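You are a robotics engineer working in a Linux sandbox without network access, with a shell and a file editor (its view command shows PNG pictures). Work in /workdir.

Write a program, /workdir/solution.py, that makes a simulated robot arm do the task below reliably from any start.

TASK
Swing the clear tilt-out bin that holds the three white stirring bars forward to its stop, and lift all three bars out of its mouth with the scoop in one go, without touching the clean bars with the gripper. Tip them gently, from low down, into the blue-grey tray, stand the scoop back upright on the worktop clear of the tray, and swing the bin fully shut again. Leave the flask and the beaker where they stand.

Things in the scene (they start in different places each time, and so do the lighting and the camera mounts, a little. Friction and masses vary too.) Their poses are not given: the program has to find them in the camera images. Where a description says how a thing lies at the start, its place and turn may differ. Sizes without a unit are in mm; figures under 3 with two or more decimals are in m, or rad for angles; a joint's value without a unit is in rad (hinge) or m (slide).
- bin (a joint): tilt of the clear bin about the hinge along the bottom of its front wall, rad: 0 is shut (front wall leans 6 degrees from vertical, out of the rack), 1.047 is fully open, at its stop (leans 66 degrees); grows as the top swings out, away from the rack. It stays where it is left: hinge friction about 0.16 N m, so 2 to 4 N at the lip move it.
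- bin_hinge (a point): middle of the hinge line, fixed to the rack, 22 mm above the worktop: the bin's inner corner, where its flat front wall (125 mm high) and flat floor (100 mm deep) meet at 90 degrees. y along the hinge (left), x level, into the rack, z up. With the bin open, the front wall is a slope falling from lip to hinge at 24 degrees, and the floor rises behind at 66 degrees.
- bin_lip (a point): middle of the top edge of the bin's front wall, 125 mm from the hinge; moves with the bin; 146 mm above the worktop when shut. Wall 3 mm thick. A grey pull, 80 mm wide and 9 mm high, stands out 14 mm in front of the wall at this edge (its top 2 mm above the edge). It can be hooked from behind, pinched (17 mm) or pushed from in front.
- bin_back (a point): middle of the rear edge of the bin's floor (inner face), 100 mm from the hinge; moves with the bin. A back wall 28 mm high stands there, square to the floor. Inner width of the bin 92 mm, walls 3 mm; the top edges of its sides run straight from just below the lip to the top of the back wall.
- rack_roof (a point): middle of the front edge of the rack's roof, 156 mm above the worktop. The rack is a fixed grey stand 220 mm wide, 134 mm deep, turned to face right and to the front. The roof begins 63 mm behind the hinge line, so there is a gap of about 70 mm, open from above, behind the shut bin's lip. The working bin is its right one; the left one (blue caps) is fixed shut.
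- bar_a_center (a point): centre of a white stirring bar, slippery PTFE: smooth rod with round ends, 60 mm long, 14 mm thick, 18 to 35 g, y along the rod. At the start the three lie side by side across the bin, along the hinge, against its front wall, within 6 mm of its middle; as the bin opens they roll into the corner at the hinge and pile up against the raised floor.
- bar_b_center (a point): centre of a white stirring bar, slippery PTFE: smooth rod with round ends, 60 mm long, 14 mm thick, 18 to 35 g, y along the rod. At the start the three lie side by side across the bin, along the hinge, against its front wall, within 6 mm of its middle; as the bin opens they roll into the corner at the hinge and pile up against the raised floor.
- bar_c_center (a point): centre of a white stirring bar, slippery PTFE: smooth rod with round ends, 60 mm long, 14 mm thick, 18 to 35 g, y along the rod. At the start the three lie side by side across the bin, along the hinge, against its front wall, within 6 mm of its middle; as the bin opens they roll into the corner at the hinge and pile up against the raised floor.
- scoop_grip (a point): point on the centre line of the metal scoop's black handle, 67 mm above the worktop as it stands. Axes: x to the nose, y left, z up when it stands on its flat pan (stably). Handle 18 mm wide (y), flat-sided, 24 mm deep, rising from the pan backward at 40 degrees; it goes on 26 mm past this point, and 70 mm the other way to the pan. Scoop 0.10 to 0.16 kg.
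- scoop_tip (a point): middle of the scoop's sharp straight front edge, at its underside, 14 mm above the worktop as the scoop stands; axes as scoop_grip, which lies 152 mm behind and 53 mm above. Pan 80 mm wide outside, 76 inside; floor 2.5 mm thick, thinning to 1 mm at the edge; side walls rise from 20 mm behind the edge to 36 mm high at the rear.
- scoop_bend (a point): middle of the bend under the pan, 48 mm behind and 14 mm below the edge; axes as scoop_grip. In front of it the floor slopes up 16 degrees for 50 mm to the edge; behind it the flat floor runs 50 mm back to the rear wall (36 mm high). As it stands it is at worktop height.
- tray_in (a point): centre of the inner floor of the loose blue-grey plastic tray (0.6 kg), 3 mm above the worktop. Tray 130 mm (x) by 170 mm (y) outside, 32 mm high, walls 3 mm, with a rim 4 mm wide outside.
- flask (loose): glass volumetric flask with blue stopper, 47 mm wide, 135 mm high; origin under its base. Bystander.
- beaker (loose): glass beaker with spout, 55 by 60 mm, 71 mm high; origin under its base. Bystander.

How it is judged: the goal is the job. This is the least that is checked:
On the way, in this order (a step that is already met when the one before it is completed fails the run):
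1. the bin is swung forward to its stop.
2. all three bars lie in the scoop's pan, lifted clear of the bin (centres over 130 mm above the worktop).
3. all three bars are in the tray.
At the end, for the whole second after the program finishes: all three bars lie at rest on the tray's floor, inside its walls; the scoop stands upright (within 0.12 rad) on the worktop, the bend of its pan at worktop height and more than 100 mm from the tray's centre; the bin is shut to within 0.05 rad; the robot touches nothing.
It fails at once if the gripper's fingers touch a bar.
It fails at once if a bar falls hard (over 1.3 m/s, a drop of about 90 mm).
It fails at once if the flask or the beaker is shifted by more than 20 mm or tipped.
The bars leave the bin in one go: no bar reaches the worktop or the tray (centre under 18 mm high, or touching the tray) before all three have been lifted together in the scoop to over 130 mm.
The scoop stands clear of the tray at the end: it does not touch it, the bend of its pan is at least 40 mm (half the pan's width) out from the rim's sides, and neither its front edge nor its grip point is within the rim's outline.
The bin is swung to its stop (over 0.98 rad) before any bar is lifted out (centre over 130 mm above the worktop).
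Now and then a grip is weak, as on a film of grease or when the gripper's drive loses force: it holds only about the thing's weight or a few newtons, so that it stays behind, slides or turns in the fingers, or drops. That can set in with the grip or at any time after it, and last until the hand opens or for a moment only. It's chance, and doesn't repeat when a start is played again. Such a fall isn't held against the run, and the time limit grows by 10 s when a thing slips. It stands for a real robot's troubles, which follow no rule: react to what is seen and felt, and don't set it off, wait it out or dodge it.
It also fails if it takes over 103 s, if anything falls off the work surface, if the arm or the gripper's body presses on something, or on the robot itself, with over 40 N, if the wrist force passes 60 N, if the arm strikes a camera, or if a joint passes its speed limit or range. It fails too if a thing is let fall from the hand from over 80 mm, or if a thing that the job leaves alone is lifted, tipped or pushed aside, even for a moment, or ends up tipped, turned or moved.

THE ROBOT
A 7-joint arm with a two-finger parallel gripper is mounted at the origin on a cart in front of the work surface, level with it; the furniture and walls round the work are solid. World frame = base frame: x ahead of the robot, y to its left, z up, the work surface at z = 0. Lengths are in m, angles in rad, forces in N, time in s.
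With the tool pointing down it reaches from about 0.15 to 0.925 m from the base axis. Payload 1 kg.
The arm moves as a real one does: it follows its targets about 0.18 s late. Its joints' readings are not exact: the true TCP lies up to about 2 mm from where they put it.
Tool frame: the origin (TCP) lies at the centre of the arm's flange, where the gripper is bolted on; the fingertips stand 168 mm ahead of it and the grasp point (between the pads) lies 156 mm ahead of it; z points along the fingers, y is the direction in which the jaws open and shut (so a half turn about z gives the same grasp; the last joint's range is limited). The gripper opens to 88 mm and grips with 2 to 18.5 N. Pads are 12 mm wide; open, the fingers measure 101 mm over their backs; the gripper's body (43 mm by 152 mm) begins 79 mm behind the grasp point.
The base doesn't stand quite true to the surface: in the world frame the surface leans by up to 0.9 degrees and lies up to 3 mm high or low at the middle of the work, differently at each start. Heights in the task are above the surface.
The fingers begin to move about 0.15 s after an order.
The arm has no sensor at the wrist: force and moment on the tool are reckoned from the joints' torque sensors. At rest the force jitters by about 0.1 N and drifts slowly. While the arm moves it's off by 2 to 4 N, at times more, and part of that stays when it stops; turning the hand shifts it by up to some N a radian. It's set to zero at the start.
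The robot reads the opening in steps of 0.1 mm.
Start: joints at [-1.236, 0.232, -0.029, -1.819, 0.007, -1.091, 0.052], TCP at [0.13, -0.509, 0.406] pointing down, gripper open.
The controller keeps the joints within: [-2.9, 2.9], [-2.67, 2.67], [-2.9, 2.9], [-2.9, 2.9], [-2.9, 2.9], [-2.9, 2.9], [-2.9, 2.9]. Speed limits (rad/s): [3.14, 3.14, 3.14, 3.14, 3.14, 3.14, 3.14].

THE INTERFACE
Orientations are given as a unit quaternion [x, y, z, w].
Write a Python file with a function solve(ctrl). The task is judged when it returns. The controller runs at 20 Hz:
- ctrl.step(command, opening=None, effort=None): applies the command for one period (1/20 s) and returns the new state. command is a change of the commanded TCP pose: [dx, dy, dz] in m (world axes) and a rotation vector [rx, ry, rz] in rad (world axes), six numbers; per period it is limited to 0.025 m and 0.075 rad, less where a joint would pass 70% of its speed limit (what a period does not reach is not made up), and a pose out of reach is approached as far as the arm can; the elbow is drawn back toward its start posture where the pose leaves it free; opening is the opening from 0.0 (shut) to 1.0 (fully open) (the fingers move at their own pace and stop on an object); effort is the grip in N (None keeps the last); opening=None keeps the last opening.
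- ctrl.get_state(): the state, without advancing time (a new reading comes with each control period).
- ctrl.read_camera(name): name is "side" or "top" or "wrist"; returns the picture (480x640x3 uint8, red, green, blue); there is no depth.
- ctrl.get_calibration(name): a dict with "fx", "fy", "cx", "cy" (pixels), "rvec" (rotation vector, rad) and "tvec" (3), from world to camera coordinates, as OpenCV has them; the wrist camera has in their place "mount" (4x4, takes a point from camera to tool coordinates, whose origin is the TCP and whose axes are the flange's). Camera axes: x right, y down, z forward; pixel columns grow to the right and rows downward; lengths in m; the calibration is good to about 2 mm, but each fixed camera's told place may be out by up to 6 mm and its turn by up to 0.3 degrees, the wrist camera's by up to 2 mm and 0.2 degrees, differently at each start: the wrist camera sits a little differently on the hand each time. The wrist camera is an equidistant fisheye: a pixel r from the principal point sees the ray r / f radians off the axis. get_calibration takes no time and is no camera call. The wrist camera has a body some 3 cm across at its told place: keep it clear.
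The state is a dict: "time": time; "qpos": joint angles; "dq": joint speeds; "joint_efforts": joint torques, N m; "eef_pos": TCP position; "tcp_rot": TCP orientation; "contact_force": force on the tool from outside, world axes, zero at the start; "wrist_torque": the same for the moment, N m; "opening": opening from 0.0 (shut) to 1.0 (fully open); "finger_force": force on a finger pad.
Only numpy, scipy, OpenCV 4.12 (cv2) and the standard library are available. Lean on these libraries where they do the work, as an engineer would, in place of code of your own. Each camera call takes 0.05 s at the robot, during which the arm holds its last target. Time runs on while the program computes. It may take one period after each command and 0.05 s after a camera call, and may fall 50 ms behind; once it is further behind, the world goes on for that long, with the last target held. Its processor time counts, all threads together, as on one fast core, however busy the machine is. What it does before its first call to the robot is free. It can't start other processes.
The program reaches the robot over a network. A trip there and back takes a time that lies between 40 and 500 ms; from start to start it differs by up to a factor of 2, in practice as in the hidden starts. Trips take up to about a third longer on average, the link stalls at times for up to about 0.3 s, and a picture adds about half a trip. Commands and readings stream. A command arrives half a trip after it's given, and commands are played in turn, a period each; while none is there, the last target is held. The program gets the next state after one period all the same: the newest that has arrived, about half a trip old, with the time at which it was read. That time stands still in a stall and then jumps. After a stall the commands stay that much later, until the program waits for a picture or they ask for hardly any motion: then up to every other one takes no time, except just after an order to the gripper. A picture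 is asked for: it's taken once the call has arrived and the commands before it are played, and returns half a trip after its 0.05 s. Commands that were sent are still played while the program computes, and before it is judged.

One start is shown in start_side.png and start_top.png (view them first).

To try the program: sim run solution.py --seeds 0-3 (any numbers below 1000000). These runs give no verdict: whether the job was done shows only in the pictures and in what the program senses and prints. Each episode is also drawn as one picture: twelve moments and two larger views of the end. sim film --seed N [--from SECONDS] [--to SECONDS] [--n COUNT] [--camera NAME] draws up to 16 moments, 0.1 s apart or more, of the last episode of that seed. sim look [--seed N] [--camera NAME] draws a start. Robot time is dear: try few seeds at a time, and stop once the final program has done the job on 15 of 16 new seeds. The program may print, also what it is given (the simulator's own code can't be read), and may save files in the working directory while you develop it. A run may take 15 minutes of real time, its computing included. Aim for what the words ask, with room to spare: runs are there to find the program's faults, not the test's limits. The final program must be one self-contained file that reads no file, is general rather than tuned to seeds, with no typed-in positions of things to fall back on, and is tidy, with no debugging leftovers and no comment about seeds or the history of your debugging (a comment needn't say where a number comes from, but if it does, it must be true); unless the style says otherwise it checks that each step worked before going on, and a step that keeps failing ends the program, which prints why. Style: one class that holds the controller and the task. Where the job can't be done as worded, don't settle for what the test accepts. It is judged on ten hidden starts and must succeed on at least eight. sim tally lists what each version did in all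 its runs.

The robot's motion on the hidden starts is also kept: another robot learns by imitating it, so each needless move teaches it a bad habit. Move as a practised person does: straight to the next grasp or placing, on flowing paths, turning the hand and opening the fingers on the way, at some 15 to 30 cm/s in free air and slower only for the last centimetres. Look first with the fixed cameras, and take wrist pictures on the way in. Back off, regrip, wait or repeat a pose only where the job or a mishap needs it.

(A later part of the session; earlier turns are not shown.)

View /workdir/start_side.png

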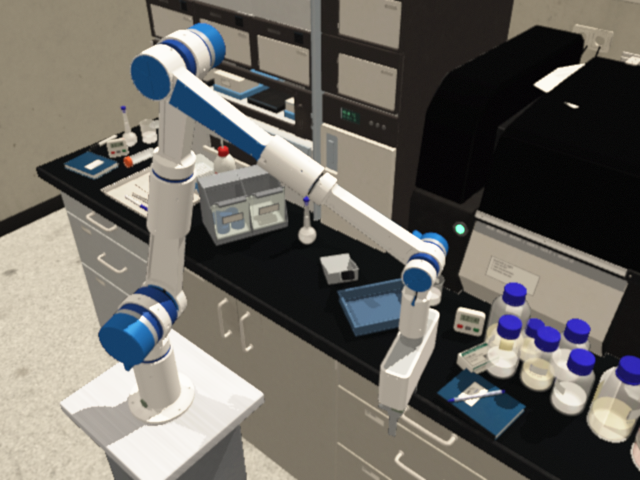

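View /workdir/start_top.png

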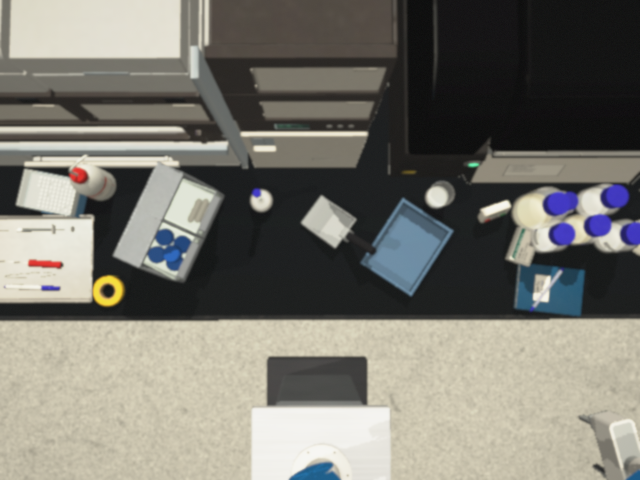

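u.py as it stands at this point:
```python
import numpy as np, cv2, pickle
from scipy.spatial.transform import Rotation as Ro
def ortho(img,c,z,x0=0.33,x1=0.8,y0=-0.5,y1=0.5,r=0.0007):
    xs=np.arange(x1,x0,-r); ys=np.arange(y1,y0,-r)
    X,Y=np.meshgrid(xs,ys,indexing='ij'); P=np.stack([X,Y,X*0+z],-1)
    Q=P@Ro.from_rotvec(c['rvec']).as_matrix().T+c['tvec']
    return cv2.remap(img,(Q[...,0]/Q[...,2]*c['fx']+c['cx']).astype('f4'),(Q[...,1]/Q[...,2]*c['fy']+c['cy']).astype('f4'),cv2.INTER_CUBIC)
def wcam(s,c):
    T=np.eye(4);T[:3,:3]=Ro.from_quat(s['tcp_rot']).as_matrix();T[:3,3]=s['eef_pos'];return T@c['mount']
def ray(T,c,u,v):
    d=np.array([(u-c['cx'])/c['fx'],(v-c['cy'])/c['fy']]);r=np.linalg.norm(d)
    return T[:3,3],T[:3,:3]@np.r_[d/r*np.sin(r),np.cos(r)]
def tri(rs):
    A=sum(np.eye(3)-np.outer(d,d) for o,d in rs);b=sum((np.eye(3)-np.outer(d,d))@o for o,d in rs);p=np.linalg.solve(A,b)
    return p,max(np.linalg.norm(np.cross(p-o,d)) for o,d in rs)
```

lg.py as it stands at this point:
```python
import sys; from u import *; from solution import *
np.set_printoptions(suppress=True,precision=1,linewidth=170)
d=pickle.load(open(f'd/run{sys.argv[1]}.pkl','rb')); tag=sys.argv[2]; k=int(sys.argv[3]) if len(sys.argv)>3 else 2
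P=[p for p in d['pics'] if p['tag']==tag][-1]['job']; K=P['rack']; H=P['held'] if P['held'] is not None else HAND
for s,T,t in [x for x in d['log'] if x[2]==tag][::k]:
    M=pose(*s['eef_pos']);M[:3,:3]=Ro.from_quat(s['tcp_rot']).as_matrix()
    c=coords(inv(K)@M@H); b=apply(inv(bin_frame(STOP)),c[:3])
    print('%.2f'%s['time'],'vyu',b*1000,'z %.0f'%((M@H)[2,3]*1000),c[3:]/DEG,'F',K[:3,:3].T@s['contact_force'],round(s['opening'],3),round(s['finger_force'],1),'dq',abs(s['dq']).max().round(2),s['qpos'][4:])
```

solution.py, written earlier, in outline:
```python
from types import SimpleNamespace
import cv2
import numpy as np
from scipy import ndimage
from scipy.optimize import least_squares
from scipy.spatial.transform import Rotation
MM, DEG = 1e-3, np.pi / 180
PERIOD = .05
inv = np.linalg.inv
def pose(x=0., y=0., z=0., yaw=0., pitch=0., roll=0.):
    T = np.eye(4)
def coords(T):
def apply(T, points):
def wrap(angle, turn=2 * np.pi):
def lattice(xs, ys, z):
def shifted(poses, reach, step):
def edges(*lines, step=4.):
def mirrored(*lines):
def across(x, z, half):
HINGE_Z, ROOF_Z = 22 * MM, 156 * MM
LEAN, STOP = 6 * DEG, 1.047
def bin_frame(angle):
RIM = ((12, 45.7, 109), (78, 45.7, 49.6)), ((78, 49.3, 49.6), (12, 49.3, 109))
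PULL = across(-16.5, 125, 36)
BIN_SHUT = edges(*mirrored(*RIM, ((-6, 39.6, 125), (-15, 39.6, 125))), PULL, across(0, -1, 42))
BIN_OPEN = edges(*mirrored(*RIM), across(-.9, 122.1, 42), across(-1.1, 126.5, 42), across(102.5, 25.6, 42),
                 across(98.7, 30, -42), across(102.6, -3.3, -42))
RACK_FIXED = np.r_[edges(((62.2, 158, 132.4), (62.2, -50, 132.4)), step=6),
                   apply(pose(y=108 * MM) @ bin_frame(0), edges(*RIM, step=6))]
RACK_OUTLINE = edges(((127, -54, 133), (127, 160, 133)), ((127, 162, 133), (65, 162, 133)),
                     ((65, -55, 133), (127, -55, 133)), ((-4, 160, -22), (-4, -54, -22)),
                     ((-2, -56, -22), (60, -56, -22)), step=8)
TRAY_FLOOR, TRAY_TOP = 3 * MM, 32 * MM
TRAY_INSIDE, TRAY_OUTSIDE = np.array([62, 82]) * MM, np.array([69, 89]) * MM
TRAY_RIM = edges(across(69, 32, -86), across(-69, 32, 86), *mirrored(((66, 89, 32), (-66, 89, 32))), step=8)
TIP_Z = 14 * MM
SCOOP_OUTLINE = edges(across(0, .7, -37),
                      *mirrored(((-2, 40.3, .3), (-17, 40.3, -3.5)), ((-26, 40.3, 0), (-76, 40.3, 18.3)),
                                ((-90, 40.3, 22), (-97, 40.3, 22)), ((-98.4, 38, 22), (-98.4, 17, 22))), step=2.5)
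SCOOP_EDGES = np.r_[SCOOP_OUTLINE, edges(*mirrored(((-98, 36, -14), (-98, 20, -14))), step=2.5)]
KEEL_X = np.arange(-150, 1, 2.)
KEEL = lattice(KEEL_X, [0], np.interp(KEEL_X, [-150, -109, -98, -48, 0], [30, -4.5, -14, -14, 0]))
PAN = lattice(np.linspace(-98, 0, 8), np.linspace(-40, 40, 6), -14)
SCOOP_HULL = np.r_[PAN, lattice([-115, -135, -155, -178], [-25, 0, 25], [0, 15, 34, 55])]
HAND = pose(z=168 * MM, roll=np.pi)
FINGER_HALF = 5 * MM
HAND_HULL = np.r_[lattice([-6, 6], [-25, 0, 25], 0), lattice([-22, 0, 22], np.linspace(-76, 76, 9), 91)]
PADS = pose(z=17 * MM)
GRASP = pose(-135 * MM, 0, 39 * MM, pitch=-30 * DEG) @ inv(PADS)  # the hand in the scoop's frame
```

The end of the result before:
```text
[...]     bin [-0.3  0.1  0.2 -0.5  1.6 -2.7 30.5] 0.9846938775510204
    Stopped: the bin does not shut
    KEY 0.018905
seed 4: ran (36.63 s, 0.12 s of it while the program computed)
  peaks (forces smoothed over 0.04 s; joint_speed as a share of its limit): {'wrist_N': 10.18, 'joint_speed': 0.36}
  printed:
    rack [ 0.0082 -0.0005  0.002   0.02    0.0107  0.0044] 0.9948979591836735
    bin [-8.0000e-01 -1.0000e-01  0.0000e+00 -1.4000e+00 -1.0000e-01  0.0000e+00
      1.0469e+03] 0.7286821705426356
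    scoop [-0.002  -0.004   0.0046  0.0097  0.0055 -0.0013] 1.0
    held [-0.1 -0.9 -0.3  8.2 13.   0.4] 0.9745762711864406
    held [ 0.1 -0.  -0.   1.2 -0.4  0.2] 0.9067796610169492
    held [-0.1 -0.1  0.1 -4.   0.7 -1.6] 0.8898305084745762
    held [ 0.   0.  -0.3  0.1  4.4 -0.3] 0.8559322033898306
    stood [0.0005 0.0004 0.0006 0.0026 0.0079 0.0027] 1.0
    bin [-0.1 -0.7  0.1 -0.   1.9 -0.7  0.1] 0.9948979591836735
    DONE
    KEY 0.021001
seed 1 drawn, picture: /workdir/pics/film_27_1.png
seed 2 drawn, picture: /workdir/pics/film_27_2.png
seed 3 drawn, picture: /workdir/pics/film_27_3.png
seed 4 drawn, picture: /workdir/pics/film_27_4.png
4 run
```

```bash
cd /workdir; cat > kin.py <<'E'
from u import *; from solution import *; import itertools
np.set_printoptions(suppress=True,precision=4,linewidth=170)
L=[]
for s in range(5):
    d=pickle.load(open(f'd/run{s}.pkl','rb')); L+=d['log'][::12]
    for tag in dict.fromkeys(x[2] for x in d['log']):
        X=[x for x in d['log'] if x[2]==tag]; q=np.array([x[0]['qpos'] for x in X]); dq=np.array([x[0]['dq'] for x in X])
        print(s,tag,'%.1f'%X[-1][0]['time'],abs(dq).max(0).round(1),'q3',q[:,2].min().round(2),q[:,2].max().round(2),'q5',q[:,4].max().round(2),'q6',q[:,5].max().round(2),'q7',q[:,6].min().round(2))
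Q=np.array([x[0]['qpos'] for x in L]);P=np.array([x[0]['eef_pos'] for x in L]);R=Ro.from_quat([x[0]['tcp_rot'] for x in L])
best=[]
for sg in itertools.product((1,-1),repeat=6):
    sg=(1,)+sg; r=Ro.identity(len(Q)); Rs=[r]
    for i in range(7): r=r*Ro.from_rotvec(np.outer(Q[:,i]*sg[i],[0,0,1] if i%2==0 else [0,1,0])); Rs.append(r)
    e=(r.inv()*R); best.append(((e*e.mean().inv()).magnitude().max(),sg,e.mean().as_rotvec(),Rs))
e,sg,off,Rs=min(best,key=lambda b:b[0]);print(e,sg,off)
A=np.concatenate([Rs[i].as_matrix()[:,:,[0,2]] for i in(2,4,6)]+[Rs[3].as_matrix()[:,:,[0]],Rs[5].as_matrix()[:,:,[0]],Rs[0].as_matrix()[:,:,[2]]],2).reshape(-1,9)
x=np.linalg.lstsq(A,P.ravel(),rcond=None)[0];print(x,abs(A@x-P.ravel()).max())
E
python3 kin.py
```

```text
0 open_bin 7.9 [0.5 0.4 0.3 0.4 0.2 0.2 0.3] q3 -0.03 0.5 q5 0.02 q6 -0.75 q7 -0.58
0 grip_scoop 12.2 [0.9 0.2 0.1 0.4 0.8 0.4 1.4] q3 0.07 0.16 q5 0.89 q6 -0.58 q7 -2.05
0 scoop_bars 19.8 [1.1 0.5 0.3 0.5 1.4 0.8 2. ] q3 0.05 0.29 q5 0.84 q6 -0.44 q7 -1.97
0 pour_bars 26.2 [0.4 0.3 0.3 0.1 0.6 0.3 0.8] q3 -0.31 0.16 q5 1.06 q6 -0.64 q7 -2.2
0 stand_scoop 30.6 [0.3 0.3 0.4 0.4 1.2 0.4 1.4] q3 -0.21 0.14 q5 1.14 q6 -0.61 q7 -2.35
0 shut_bin 35.3 [0.6 0.4 0.4 0.5 1.1 0.8 1.1] q3 -0.04 0.31 q5 1.1 q6 -0.29 q7 -2.21
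1 open_bin 7.7 [0.5 0.4 0.3 0.4 0.3 0.2 0.3] q3 -0.03 0.51 q5 0.01 q6 -0.79 q7 -0.78
1 grip_scoop 12.7 [0.6 0.3 0.1 0.3 0.4 0.3 0.9] q3 0.04 0.15 q5 0.56 q6 -0.75 q7 -2.19
1 scoop_bars 20.8 [0.8 0.4 0.3 0.4 0.6 0.4 1.1] q3 0.08 0.33 q5 0.72 q6 -0.56 q7 -2.15
1 pour_bars 26.1 [0.4 0.4 0.2 0.3 0.4 0.5 0.5] q3 -0.13 0.24 q5 0.71 q6 -0.76 q7 -2.21
1 stand_scoop 29.5 [0.9 0.5 0.2 0.2 0.8 0.3 0.9] q3 -0.08 0.16 q5 0.5 q6 -1.0 q7 -2.31
1 shut_bin 34.7 [0.5 0.3 0.4 0.5 1.  0.7 1. ] q3 0.06 0.34 q5 0.8 q6 -0.41 q7 -2.26
2 open_bin 7.8 [0.5 0.4 0.3 0.4 0.2 0.2 0.3] q3 -0.03 0.5 q5 0.02 q6 -0.72 q7 -0.59
2 grip_scoop 12.8 [0.7 0.3 0.1 0.4 0.5 0.3 1. ] q3 0.03 0.17 q5 0.61 q6 -0.7 q7 -2.11
2 scoop_bars 21.1 [0.8 0.5 0.3 0.5 0.8 0.4 1.3] q3 0.08 0.3 q5 0.86 q6 -0.43 q7 -2.06
2 pour_bars 26.1 [0.5 0.3 0.2 0.2 0.7 0.4 0.9] q3 -0.24 0.15 q5 1.05 q6 -0.49 q7 -1.9
2 stand_scoop 30.6 [1.3 0.6 0.4 0.2 1.4 0.6 2.1] q3 -0.19 0.1 q5 0.87 q6 -0.67 q7 -2.07
2 shut_bin 37.0 [0.5 0.3 0.4 0.5 1.  0.9 1. ] q3 -0.02 0.36 q5 1.01 q6 -0.26 q7 -1.97
3 open_bin 8.0 [0.5 0.4 0.3 0.4 0.3 0.2 0.4] q3 -0.03 0.51 q5 0.02 q6 -0.76 q7 -0.98
3 grip_scoop 12.2 [0.8 0.3 0.2 0.5 1.1 0.4 1.1] q3 0.06 0.16 q5 1.14 q6 -0.43 q7 -2.06
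3 scoop_bars 20.2 [0.7 0.3 0.3 0.5 1.5 0.7 1.2] q3 -0.01 0.27 q5 1.03 q6 -0.48 q7 -1.93
3 pour_bars 26.9 [0.6 0.4 0.4 0.3 1.1 0.5 1.3] q3 -0.45 0.2 q5 1.35 q6 -0.28 q7 -1.79
3 stand_scoop 30.9 [0.3 0.5 0.3 0.5 0.1 1.  0.2] q3 -0.28 0.05 q5 0.16 q6 0.23 q7 -0.31
3 shut_bin 44.9 [1.9 0.6 2.1 0.4 1.5 0.7 1.9] q3 -0.06 0.94 q5 0.69 q6 0.05 q7 -1.34
4 open_bin 7.9 [0.5 0.4 0.3 0.4 0.2 0.2 0.3] q3 -0.03 0.5 q5 0.01 q6 -0.77 q7 -0.56
4 grip_scoop 12.8 [0.7 0.2 0.1 0.3 0.5 0.3 0.9] q3 0.01 0.15 q5 0.79 q6 -0.64 q7 -1.97
4 scoop_bars 21.0 [0.7 0.5 0.4 0.5 0.7 0.5 1. ] q3 0.08 0.34 q5 0.79 q6 -0.43 q7 -1.9
4 pour_bars 26.1 [0.4 0.5 0.2 0.4 0.5 0.7 1.1] q3 -0.11 0.21 q5 0.77 q6 -0.62 q7 -2.33
4 stand_scoop 29.9 [0.5 0.2 0.2 0.3 0.8 0.4 0.3] q3 -0.09 0.11 q5 0.86 q6 -0.66 q7 -2.04
4 shut_bin 34.9 [0.5 0.3 0.4 0.5 1.  0.9 1. ] q3 -0.02 0.34 q5 0.97 q6 -0.27 q7 -1.95
7.861305581898716e-16 (1, 1, 1, -1, 1, -1, 1) [ 0.     -0.      3.1416]
[ 0.065   0.5322  0.0608  0.4969  0.0173  0.1298 -0.0648 -0.0436  0.2611] 0.0636284041733075
```

```bash
cd /workdir; cat >> kin.py <<'E'
A=np.concatenate([Rs[i].as_matrix()[:,:,[2]] for i in(0,2,4,6)]+[Rs[i].as_matrix()[:,:,[0]] for i in range(1,8)]+[Rs[i].as_matrix()[:,:,[1]] for i in (1,3,5,7)],2); A=A.reshape(-1,A.shape[2])
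x=np.linalg.lstsq(A,P.ravel(),rcond=None)[0];print(x,abs(A@x-P.ravel()).max())
E
python3 kin.py | tail -1; for s in 1 2 3 4; do python3 -c "
from u import *
d=pickle.load(open('d/run$s.pkl','rb'));P=d['pics']
cv2.imwrite('d/a$s.png',np.hstack([cv2.resize(P[6]['im'][90:290,180:380],None,fx=3,fy=3,interpolation=cv2.INTER_CUBIC),cv2.resize(P[7]['im'],(800,600)),cv2.resize(P[2]['im'][:300,120:320],None,fx=2,fy=2)])[...,::-1])"; done; python3 -c "
import cv2,numpy as np
cv2.imwrite('m.png',np.vstack([cv2.imread(f'd/a{s}.png') for s in (1,2,3,4)]))"
```

View /workdir/m.png

```text
[ 0.2298  0.5207  0.4585  0.1192  0.      0.     -0.     -0.      0.     -0.      0.      0.0644 -0.0603 -0.0351 -0.    ] 7.355227538141662e-16
```

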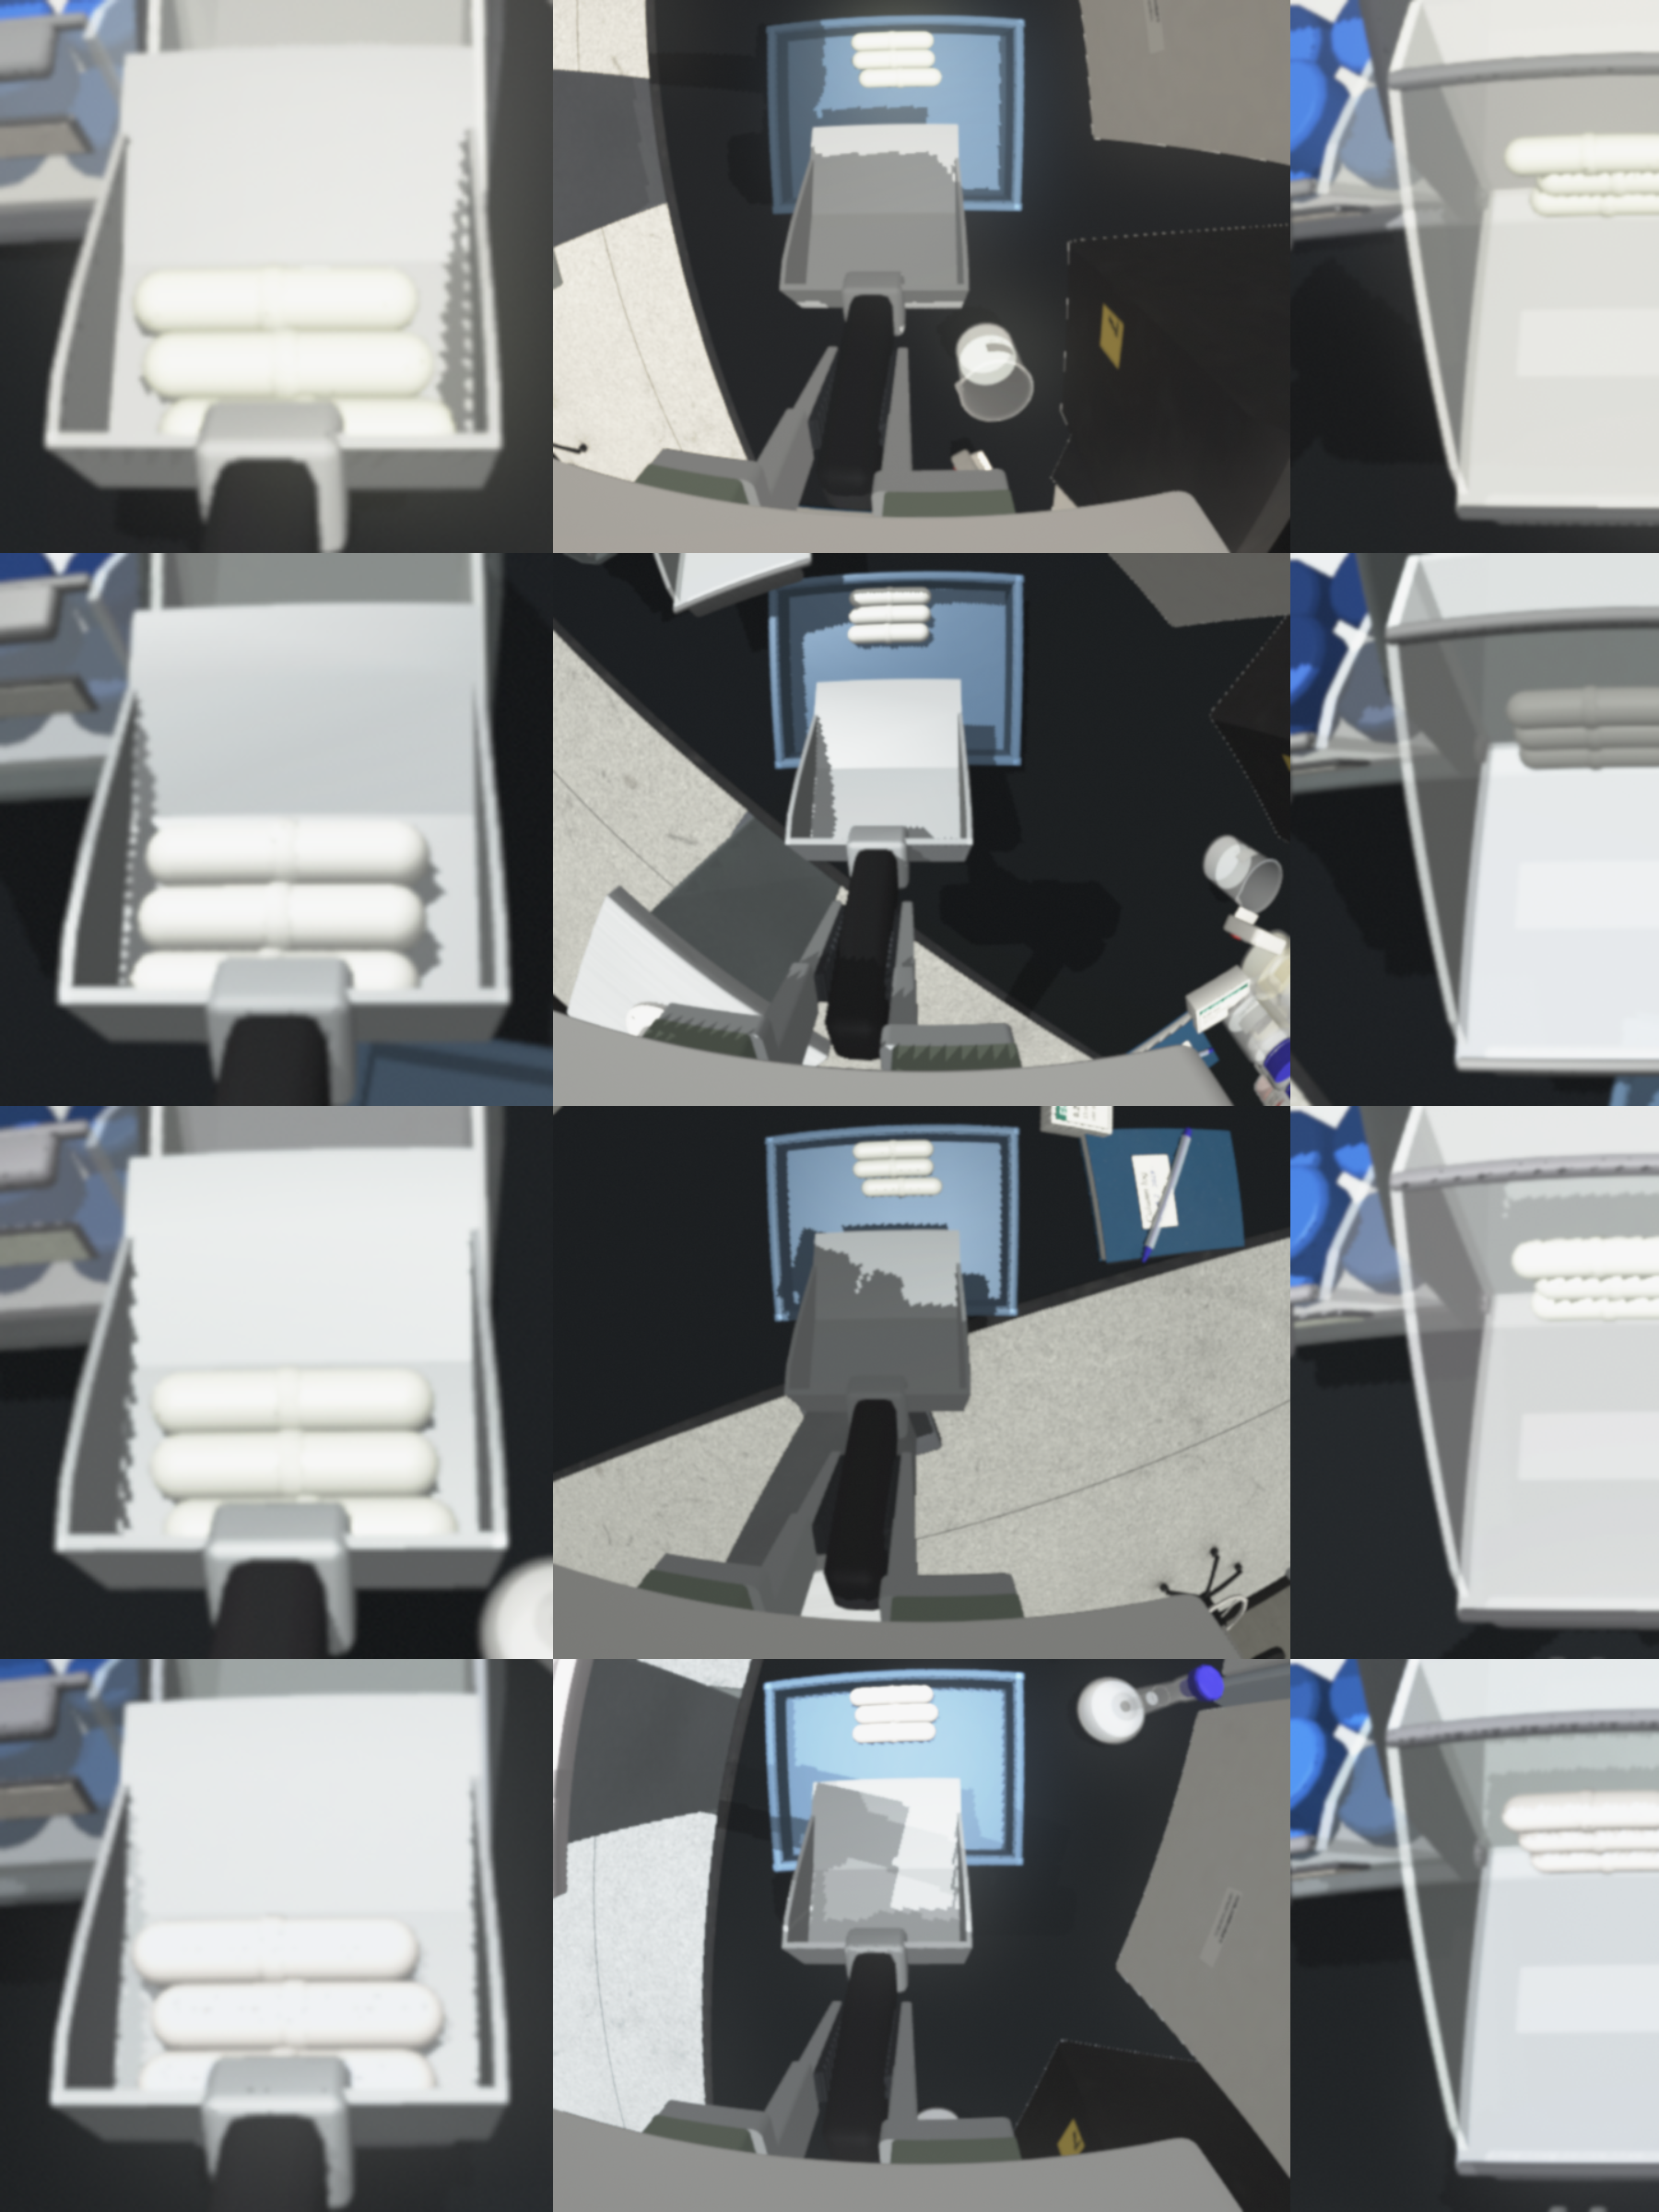

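```bash
cd /workdir; cat > t8.py <<'E'
from u import *; from solution import *
np.set_printoptions(suppress=True,precision=1,linewidth=190)
def V(p):
    T=pose(*p['st']['eef_pos']);T[:3,:3]=Ro.from_quat(p['st']['tcp_rot']).as_matrix();return make_view(p['im'],p['cal'],T)
if __name__=='__main__':
  rows=[]
  for s in range(5):
    d=pickle.load(open(f'd/run{s}.pkl','rb'));P=d['pics']
    v=V(P[6]);K=P[6]['job']['rack']
    S=edges(across(102.5, 25.6, 42),across(98.7, 30, -42), across(102.6, -3.3, -42))
    x,q=fit(v,lambda x:apply(K@pose(*x[1:]),np.r_[apply(bin_frame(x[0]),S),RACK_FIXED]),[STOP,0,0,0],[.05,.001,.001,.001]);print(s,x*1000,q)
    row=[]
    for i in (6,5,7):
        v=V(P[i]);H=v.tool@P[min(i+1,7)]['job']['held']
        G=lattice(np.arange(-95,0,.5),np.arange(-38,38.1,.5),-4).reshape(190,-1,3); G[...,2]=np.interp(G[...,0],[-.048,0],[-.0045,.008])
        im=pick(v.image,project(v,apply(H,G.reshape(-1,3))).reshape(190,-1,2))
        pr=np.r_[im[:,36:48],im[:,105:117]].reshape(2,190,12,3).astype(float).mean((0,2))
        c=np.full((190,150,3),255,'u1')
        for y in range(190):
            c[y,int(np.clip((pr[y,2]-110),0,149))]=(0,0,255); c[y,int(np.clip(50+3*(pr[y,0]-pr[y,2]),0,149))]=(255,0,0)
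        row+=[im,c]
    rows.append(cv2.resize(np.hstack(row)[::-1],None,fx=2,fy=2))
  cv2.imwrite('m.png',np.vstack(rows)[...,::-1])
E
python3 t8.py; for s in 1 4; do python3 lg.py $s scoop_bars 3 | tail -32 | head -26| cut -c1-100; done
```

View /workdir/m.png

```text
0 [1053.4   -0.     0.1   -0.2] 0.875
1 [1047.4   -0.5    0.2   -0.7] 0.9140625
2 [1050.5    0.3   -0.3    0.1] 0.9453125
3 [1037.8    0.     0.2   -0. ] 0.78125
4 [1048.1    0.7    0.2    0.8] 0.890625
16.19 vyu [ 3.1 -0.2 72. ] z 56 [-0. 44.  0.] F [ 7.5  6.7 -1.9] 0.202 18.5 dq 0.13 [-0.2 -1.2 -0.6]
16.33 vyu [ 1.  -0.3 62.2] z 50 [-0. 44. -0.] F [ 7.4  5.3 -2.2] 0.202 18.5 dq 0.11 [-0.2 -1.2 -0.6]
16.49 vyu [-0.3 -0.2 52.3] z 45 [-0. 44. -0.] F [ 8.1  5.9 -2.3] 0.202 18.5 dq 0.1 [-0.2 -1.2 -0.6]
16.63 vyu [-0.5 -0.3 43.7] z 41 [-0. 44. -0.] F [ 8.7  6.7 -1.3] 0.202 18.5 dq 0.1 [-0.2 -1.2 -0.6]
16.79 vyu [-0.7 -0.2 34. ] z 37 [-0. 44. -0.] F [ 6.8  5.1 -1.9] 0.202 18.5 dq 0.1 [-0.2 -1.2 -0.6]
16.94 vyu [-0.6 -0.2 25.2] z 33 [-0.  43.9 -0. ] F [ 7.8  6.1 -1.4] 0.202 18.5 dq 0.09 [-0.2 -1.2 -0
17.09 vyu [-0.7 -0.2 18. ] z 30 [-0.  43.9 -0. ] F [ 7.7  5.7 -1.5] 0.202 18.5 dq 0.07 [-0.2 -1.2 -0
17.23 vyu [-0.7 -0.2 12.7] z 28 [-0. 44. -0.] F [ 8.9  6.4 -1. ] 0.202 18.5 dq 0.07 [-0.2 -1.2 -0.5]
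17.38 vyu [-0.7 -0.4  8.2] z 26 [-0.1 44.  -0. ] F [ 7.2  5.2 -0.9] 0.202 18.5 dq 0.06 [-0.2 -1.2 -0
17.54 vyu [-0.8 -0.4  3.1] z 24 [-0. 44. -0.] F [ 7.3  5.9 -0.2] 0.202 18.5 dq 0.05 [-0.2 -1.2 -0.5]
17.69 vyu [-0.9 -0.2  1.1] z 23 [-0.1 44.  -0. ] F [ 7.9  6.  -0.9] 0.202 18.5 dq 0.05 [-0.2 -1.2 -0
17.84 vyu [-0.7 -0.   0.6] z 23 [-0.  43.9 -0. ] F [ 8.8  6.2 -0.2] 0.202 18.5 dq 0.04 [-0.2 -1.2 -0
17.99 vyu [ 1.   0.8 -1. ] z 24 [ 0.2 43.1  0.1] F [ 7.4  6.9 -2.5] 0.202 18.5 dq 0.15 [-0.2 -1.1 -0
18.14 vyu [ 6.6  1.6 -1.2] z 29 [ 0.2 40.9  0.1] F [ 6.8  4.2 -2.1] 0.202 18.5 dq 0.32 [-0.2 -1.1 -0
18.29 vyu [11.9  1.2 -0.6] z 34 [ 0.2 37.8  0.1] F [ 7.5  4.6 -3. ] 0.202 18.5 dq 0.38 [-0.1 -1.1 -0
18.43 vyu [15.7  0.2  0.3] z 38 [ 0.  34.9  0.1] F [ 7.5  6.7 -2.7] 0.202 18.5 dq 0.4 [-0.1 -1.  -0.
18.59 vyu [20.6 -0.4  0.8] z 42 [-0.  31.1  0.1] F [ 7.8  5.2 -2.5] 0.202 18.5 dq 0.39 [-0.1 -0.9 -0
18.74 vyu [25.5 -0.3  0.5] z 47 [-0.  27.7  0.1] F [ 6.4  4.3 -2.6] 0.202 18.5 dq 0.38 [-0.  -0.9 -0
18.89 vyu [30.6 -0.2  0.2] z 51 [-0.  24.2  0.1] F [ 6.   5.9 -0.8] 0.202 18.5 dq 0.4 [ 0.  -0.8 -0.
19.04 vyu [35.7 -0.1 -0.1] z 56 [-0.  20.8  0.1] F [ 6.3  4.7 -1.9] 0.202 18.5 dq 0.45 [ 0.1 -0.8 -0
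19.19 vyu [40.8 -0.  -0.4] z 60 [-0.  17.3  0.1] F [ 6.8  5.8 -0.2] 0.202 18.5 dq 0.51 [ 0.2 -0.7 -0
19.34 vyu [45.7  0.  -0.7] z 65 [ 0.  13.9  0.1] F [ 7.4  4.8 -0.9] 0.202 18.5 dq 0.57 [ 0.2 -0.7 -1
19.49 vyu [50.2 -0.1 -0.6] z 69 [-0.  10.5  0.1] F [4.1 5.3 0.7] 0.202 18.5 dq 0.64 [ 0.3 -0.6 -1.1]
19.63 vyu [54.  -0.1 -0.5] z 72 [-0.   7.3  0.1] F [ 5.2  6.3 -0.5] 0.202 18.5 dq 0.69 [ 0.4 -0.6 -1
19.79 vyu [59.8  0.3  1.7] z 78 [-0.   4.   0.2] F [ 4.7  5.2 -0.5] 0.202 18.5 dq 0.62 [ 0.5 -0.6 -1
19.94 vyu [65.4 -0.5 11.4] z 88 [-0.1  1.8  0.1] F [5.5 4.8 0.6] 0.202 18.5 dq 0.52 [ 0.6 -0.6 -1.4]
16.28 vyu [ 3.7  0.1 72.5] z 58 [-0. 44.  0.] F [ 4.3 -4.9 -2. ] 0.202 18.5 dq 0.11 [-0.2 -1.2 -0.4]
16.43 vyu [ 1.7 -0.3 63.4] z 52 [-0.  44.  -0.1] F [ 5.8 -4.3  0. ] 0.202 18.5 dq 0.11 [-0.2 -1.2 -0
16.59 vyu [ 0.3 -0.1 53.7] z 47 [-0. 44. -0.] F [ 6.8 -5.3 -1.4] 0.202 18.5 dq 0.11 [-0.2 -1.2 -0.4]
16.74 vyu [-0.3  0.  44.6] z 42 [-0. 44. -0.] F [ 5.7 -4.6 -1.3] 0.202 18.5 dq 0.11 [-0.2 -1.2 -0.4]
16.89 vyu [-0.3  0.  35.4] z 39 [-0.  43.9 -0. ] F [ 4.6 -3.6 -1.9] 0.202 18.5 dq 0.11 [-0.2 -1.2 -0
17.05 vyu [-0.3  0.  26. ] z 35 [-0.  43.9 -0. ] F [ 6.5 -3.6 -1.2] 0.202 18.5 dq 0.1 [-0.2 -1.2 -0.
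17.18 vyu [-0.3 -0.  19.3] z 32 [-0.  43.9 -0. ] F [ 4.5 -4.6 -0.6] 0.202 18.5 dq 0.08 [-0.2 -1.2 -0
17.35 vyu [-0.3  0.  13. ] z 29 [-0.  43.9 -0. ] F [ 6.7 -4.2 -0.9] 0.202 18.5 dq 0.07 [-0.2 -1.2 -0
17.50 vyu [-0.4 -0.2  8.3] z 27 [-0. 44. -0.] F [ 6.8 -5.5  0.8] 0.202 18.5 dq 0.07 [-0.2 -1.2 -0.4]
17.65 vyu [-0.4 -0.2  3.4] z 25 [-0. 44. -0.] F [ 6.7 -5.2  0.5] 0.202 18.5 dq 0.05 [-0.2 -1.2 -0.4]
17.80 vyu [-0.5  0.   1. ] z 24 [-0.1 44.  -0. ] F [ 6.6 -5.2 -0.1] 0.202 18.5 dq 0.05 [-0.2 -1.2 -0
17.94 vyu [-0.5  0.4  0.6] z 24 [ 0.  43.9  0. ] F [ 6.6 -4.8 -1.5] 0.202 18.5 dq 0.04 [-0.2 -1.2 -0
18.10 vyu [ 0.8  0.3 -0.4] z 25 [ 0.1 43.3  0.1] F [ 5.4 -6.1 -2.3] 0.202 18.5 dq 0.15 [-0.2 -1.2 -0
18.25 vyu [ 6.5  1.6 -0.8] z 30 [ 0.2 41.2  0.1] F [ 5.2 -5.6 -2.4] 0.202 18.5 dq 0.33 [-0.1 -1.1 -0
18.40 vyu [12.   1.5 -0.8] z 35 [ 0.2 38.2  0.1] F [ 5.4 -4.9 -1.8] 0.202 18.5 dq 0.43 [-0.1 -1.1 -0
18.54 vyu [16.4  1.5 -0.8] z 39 [ 0.2 35.   0.1] F [ 5.3 -5.4 -2. ] 0.202 18.5 dq 0.45 [-0.1 -1.  -0
18.70 vyu [21.3  1.6 -0.8] z 43 [ 0.2 31.4  0.1] F [ 5.2 -3.8 -2.4] 0.202 18.5 dq 0.45 [-0.  -0.9 -0
18.84 vyu [25.9  0.4 -0.5] z 47 [ 0.  28.2  0.1] F [ 5.5 -4.  -1.7] 0.202 18.5 dq 0.45 [-0.  -0.9 -0
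18.99 vyu [30.8 -0.2 -0.3] z 52 [-0.  24.7  0.1] F [ 5.5 -5.  -1.8] 0.202 18.5 dq 0.45 [ 0.  -0.8 -0
19.14 vyu [35.8 -0.1 -0.6] z 56 [ 0.  21.3  0.1] F [ 6.  -4.7 -0.9] 0.202 18.5 dq 0.44 [ 0.1 -0.7 -0
19.28 vyu [40.6  0.  -0.8] z 61 [ 0.  18.1  0.1] F [ 5.6 -4.9 -1.9] 0.202 18.5 dq 0.46 [ 0.1 -0.7 -0
19.44 vyu [45.5  0.2 -0.8] z 65 [ 0.  14.4  0.1] F [ 4.8 -4.6 -1. ] 0.202 18.5 dq 0.55 [ 0.2 -0.6 -0
19.59 vyu [49.9  0.4 -0.9] z 69 [ 0.  11.   0.1] F [ 5.3 -4.  -2.2] 0.202 18.5 dq 0.65 [ 0.3 -0.5 -0
19.75 vyu [54.5  0.5 -0.9] z 73 [0.  7.4 0.2] F [ 3.5 -4.1 -0.7] 0.202 18.5 dq 0.76 [ 0.4 -0.5 -1. ]
19.89 vyu [59.9  0.6  0.4] z 79 [0.  4.4 0.2] F [ 6.2 -3.6 -0.3] 0.202 18.5 dq 0.74 [ 0.5 -0.4 -1.1]
20.04 vyu [65.4  0.3  9. ] z 87 [0.  2.1 0.1] F [ 4.3 -5.6 -3.5] 0.202 18.5 dq 0.65 [ 0.6 -0.4 -1.2]
```

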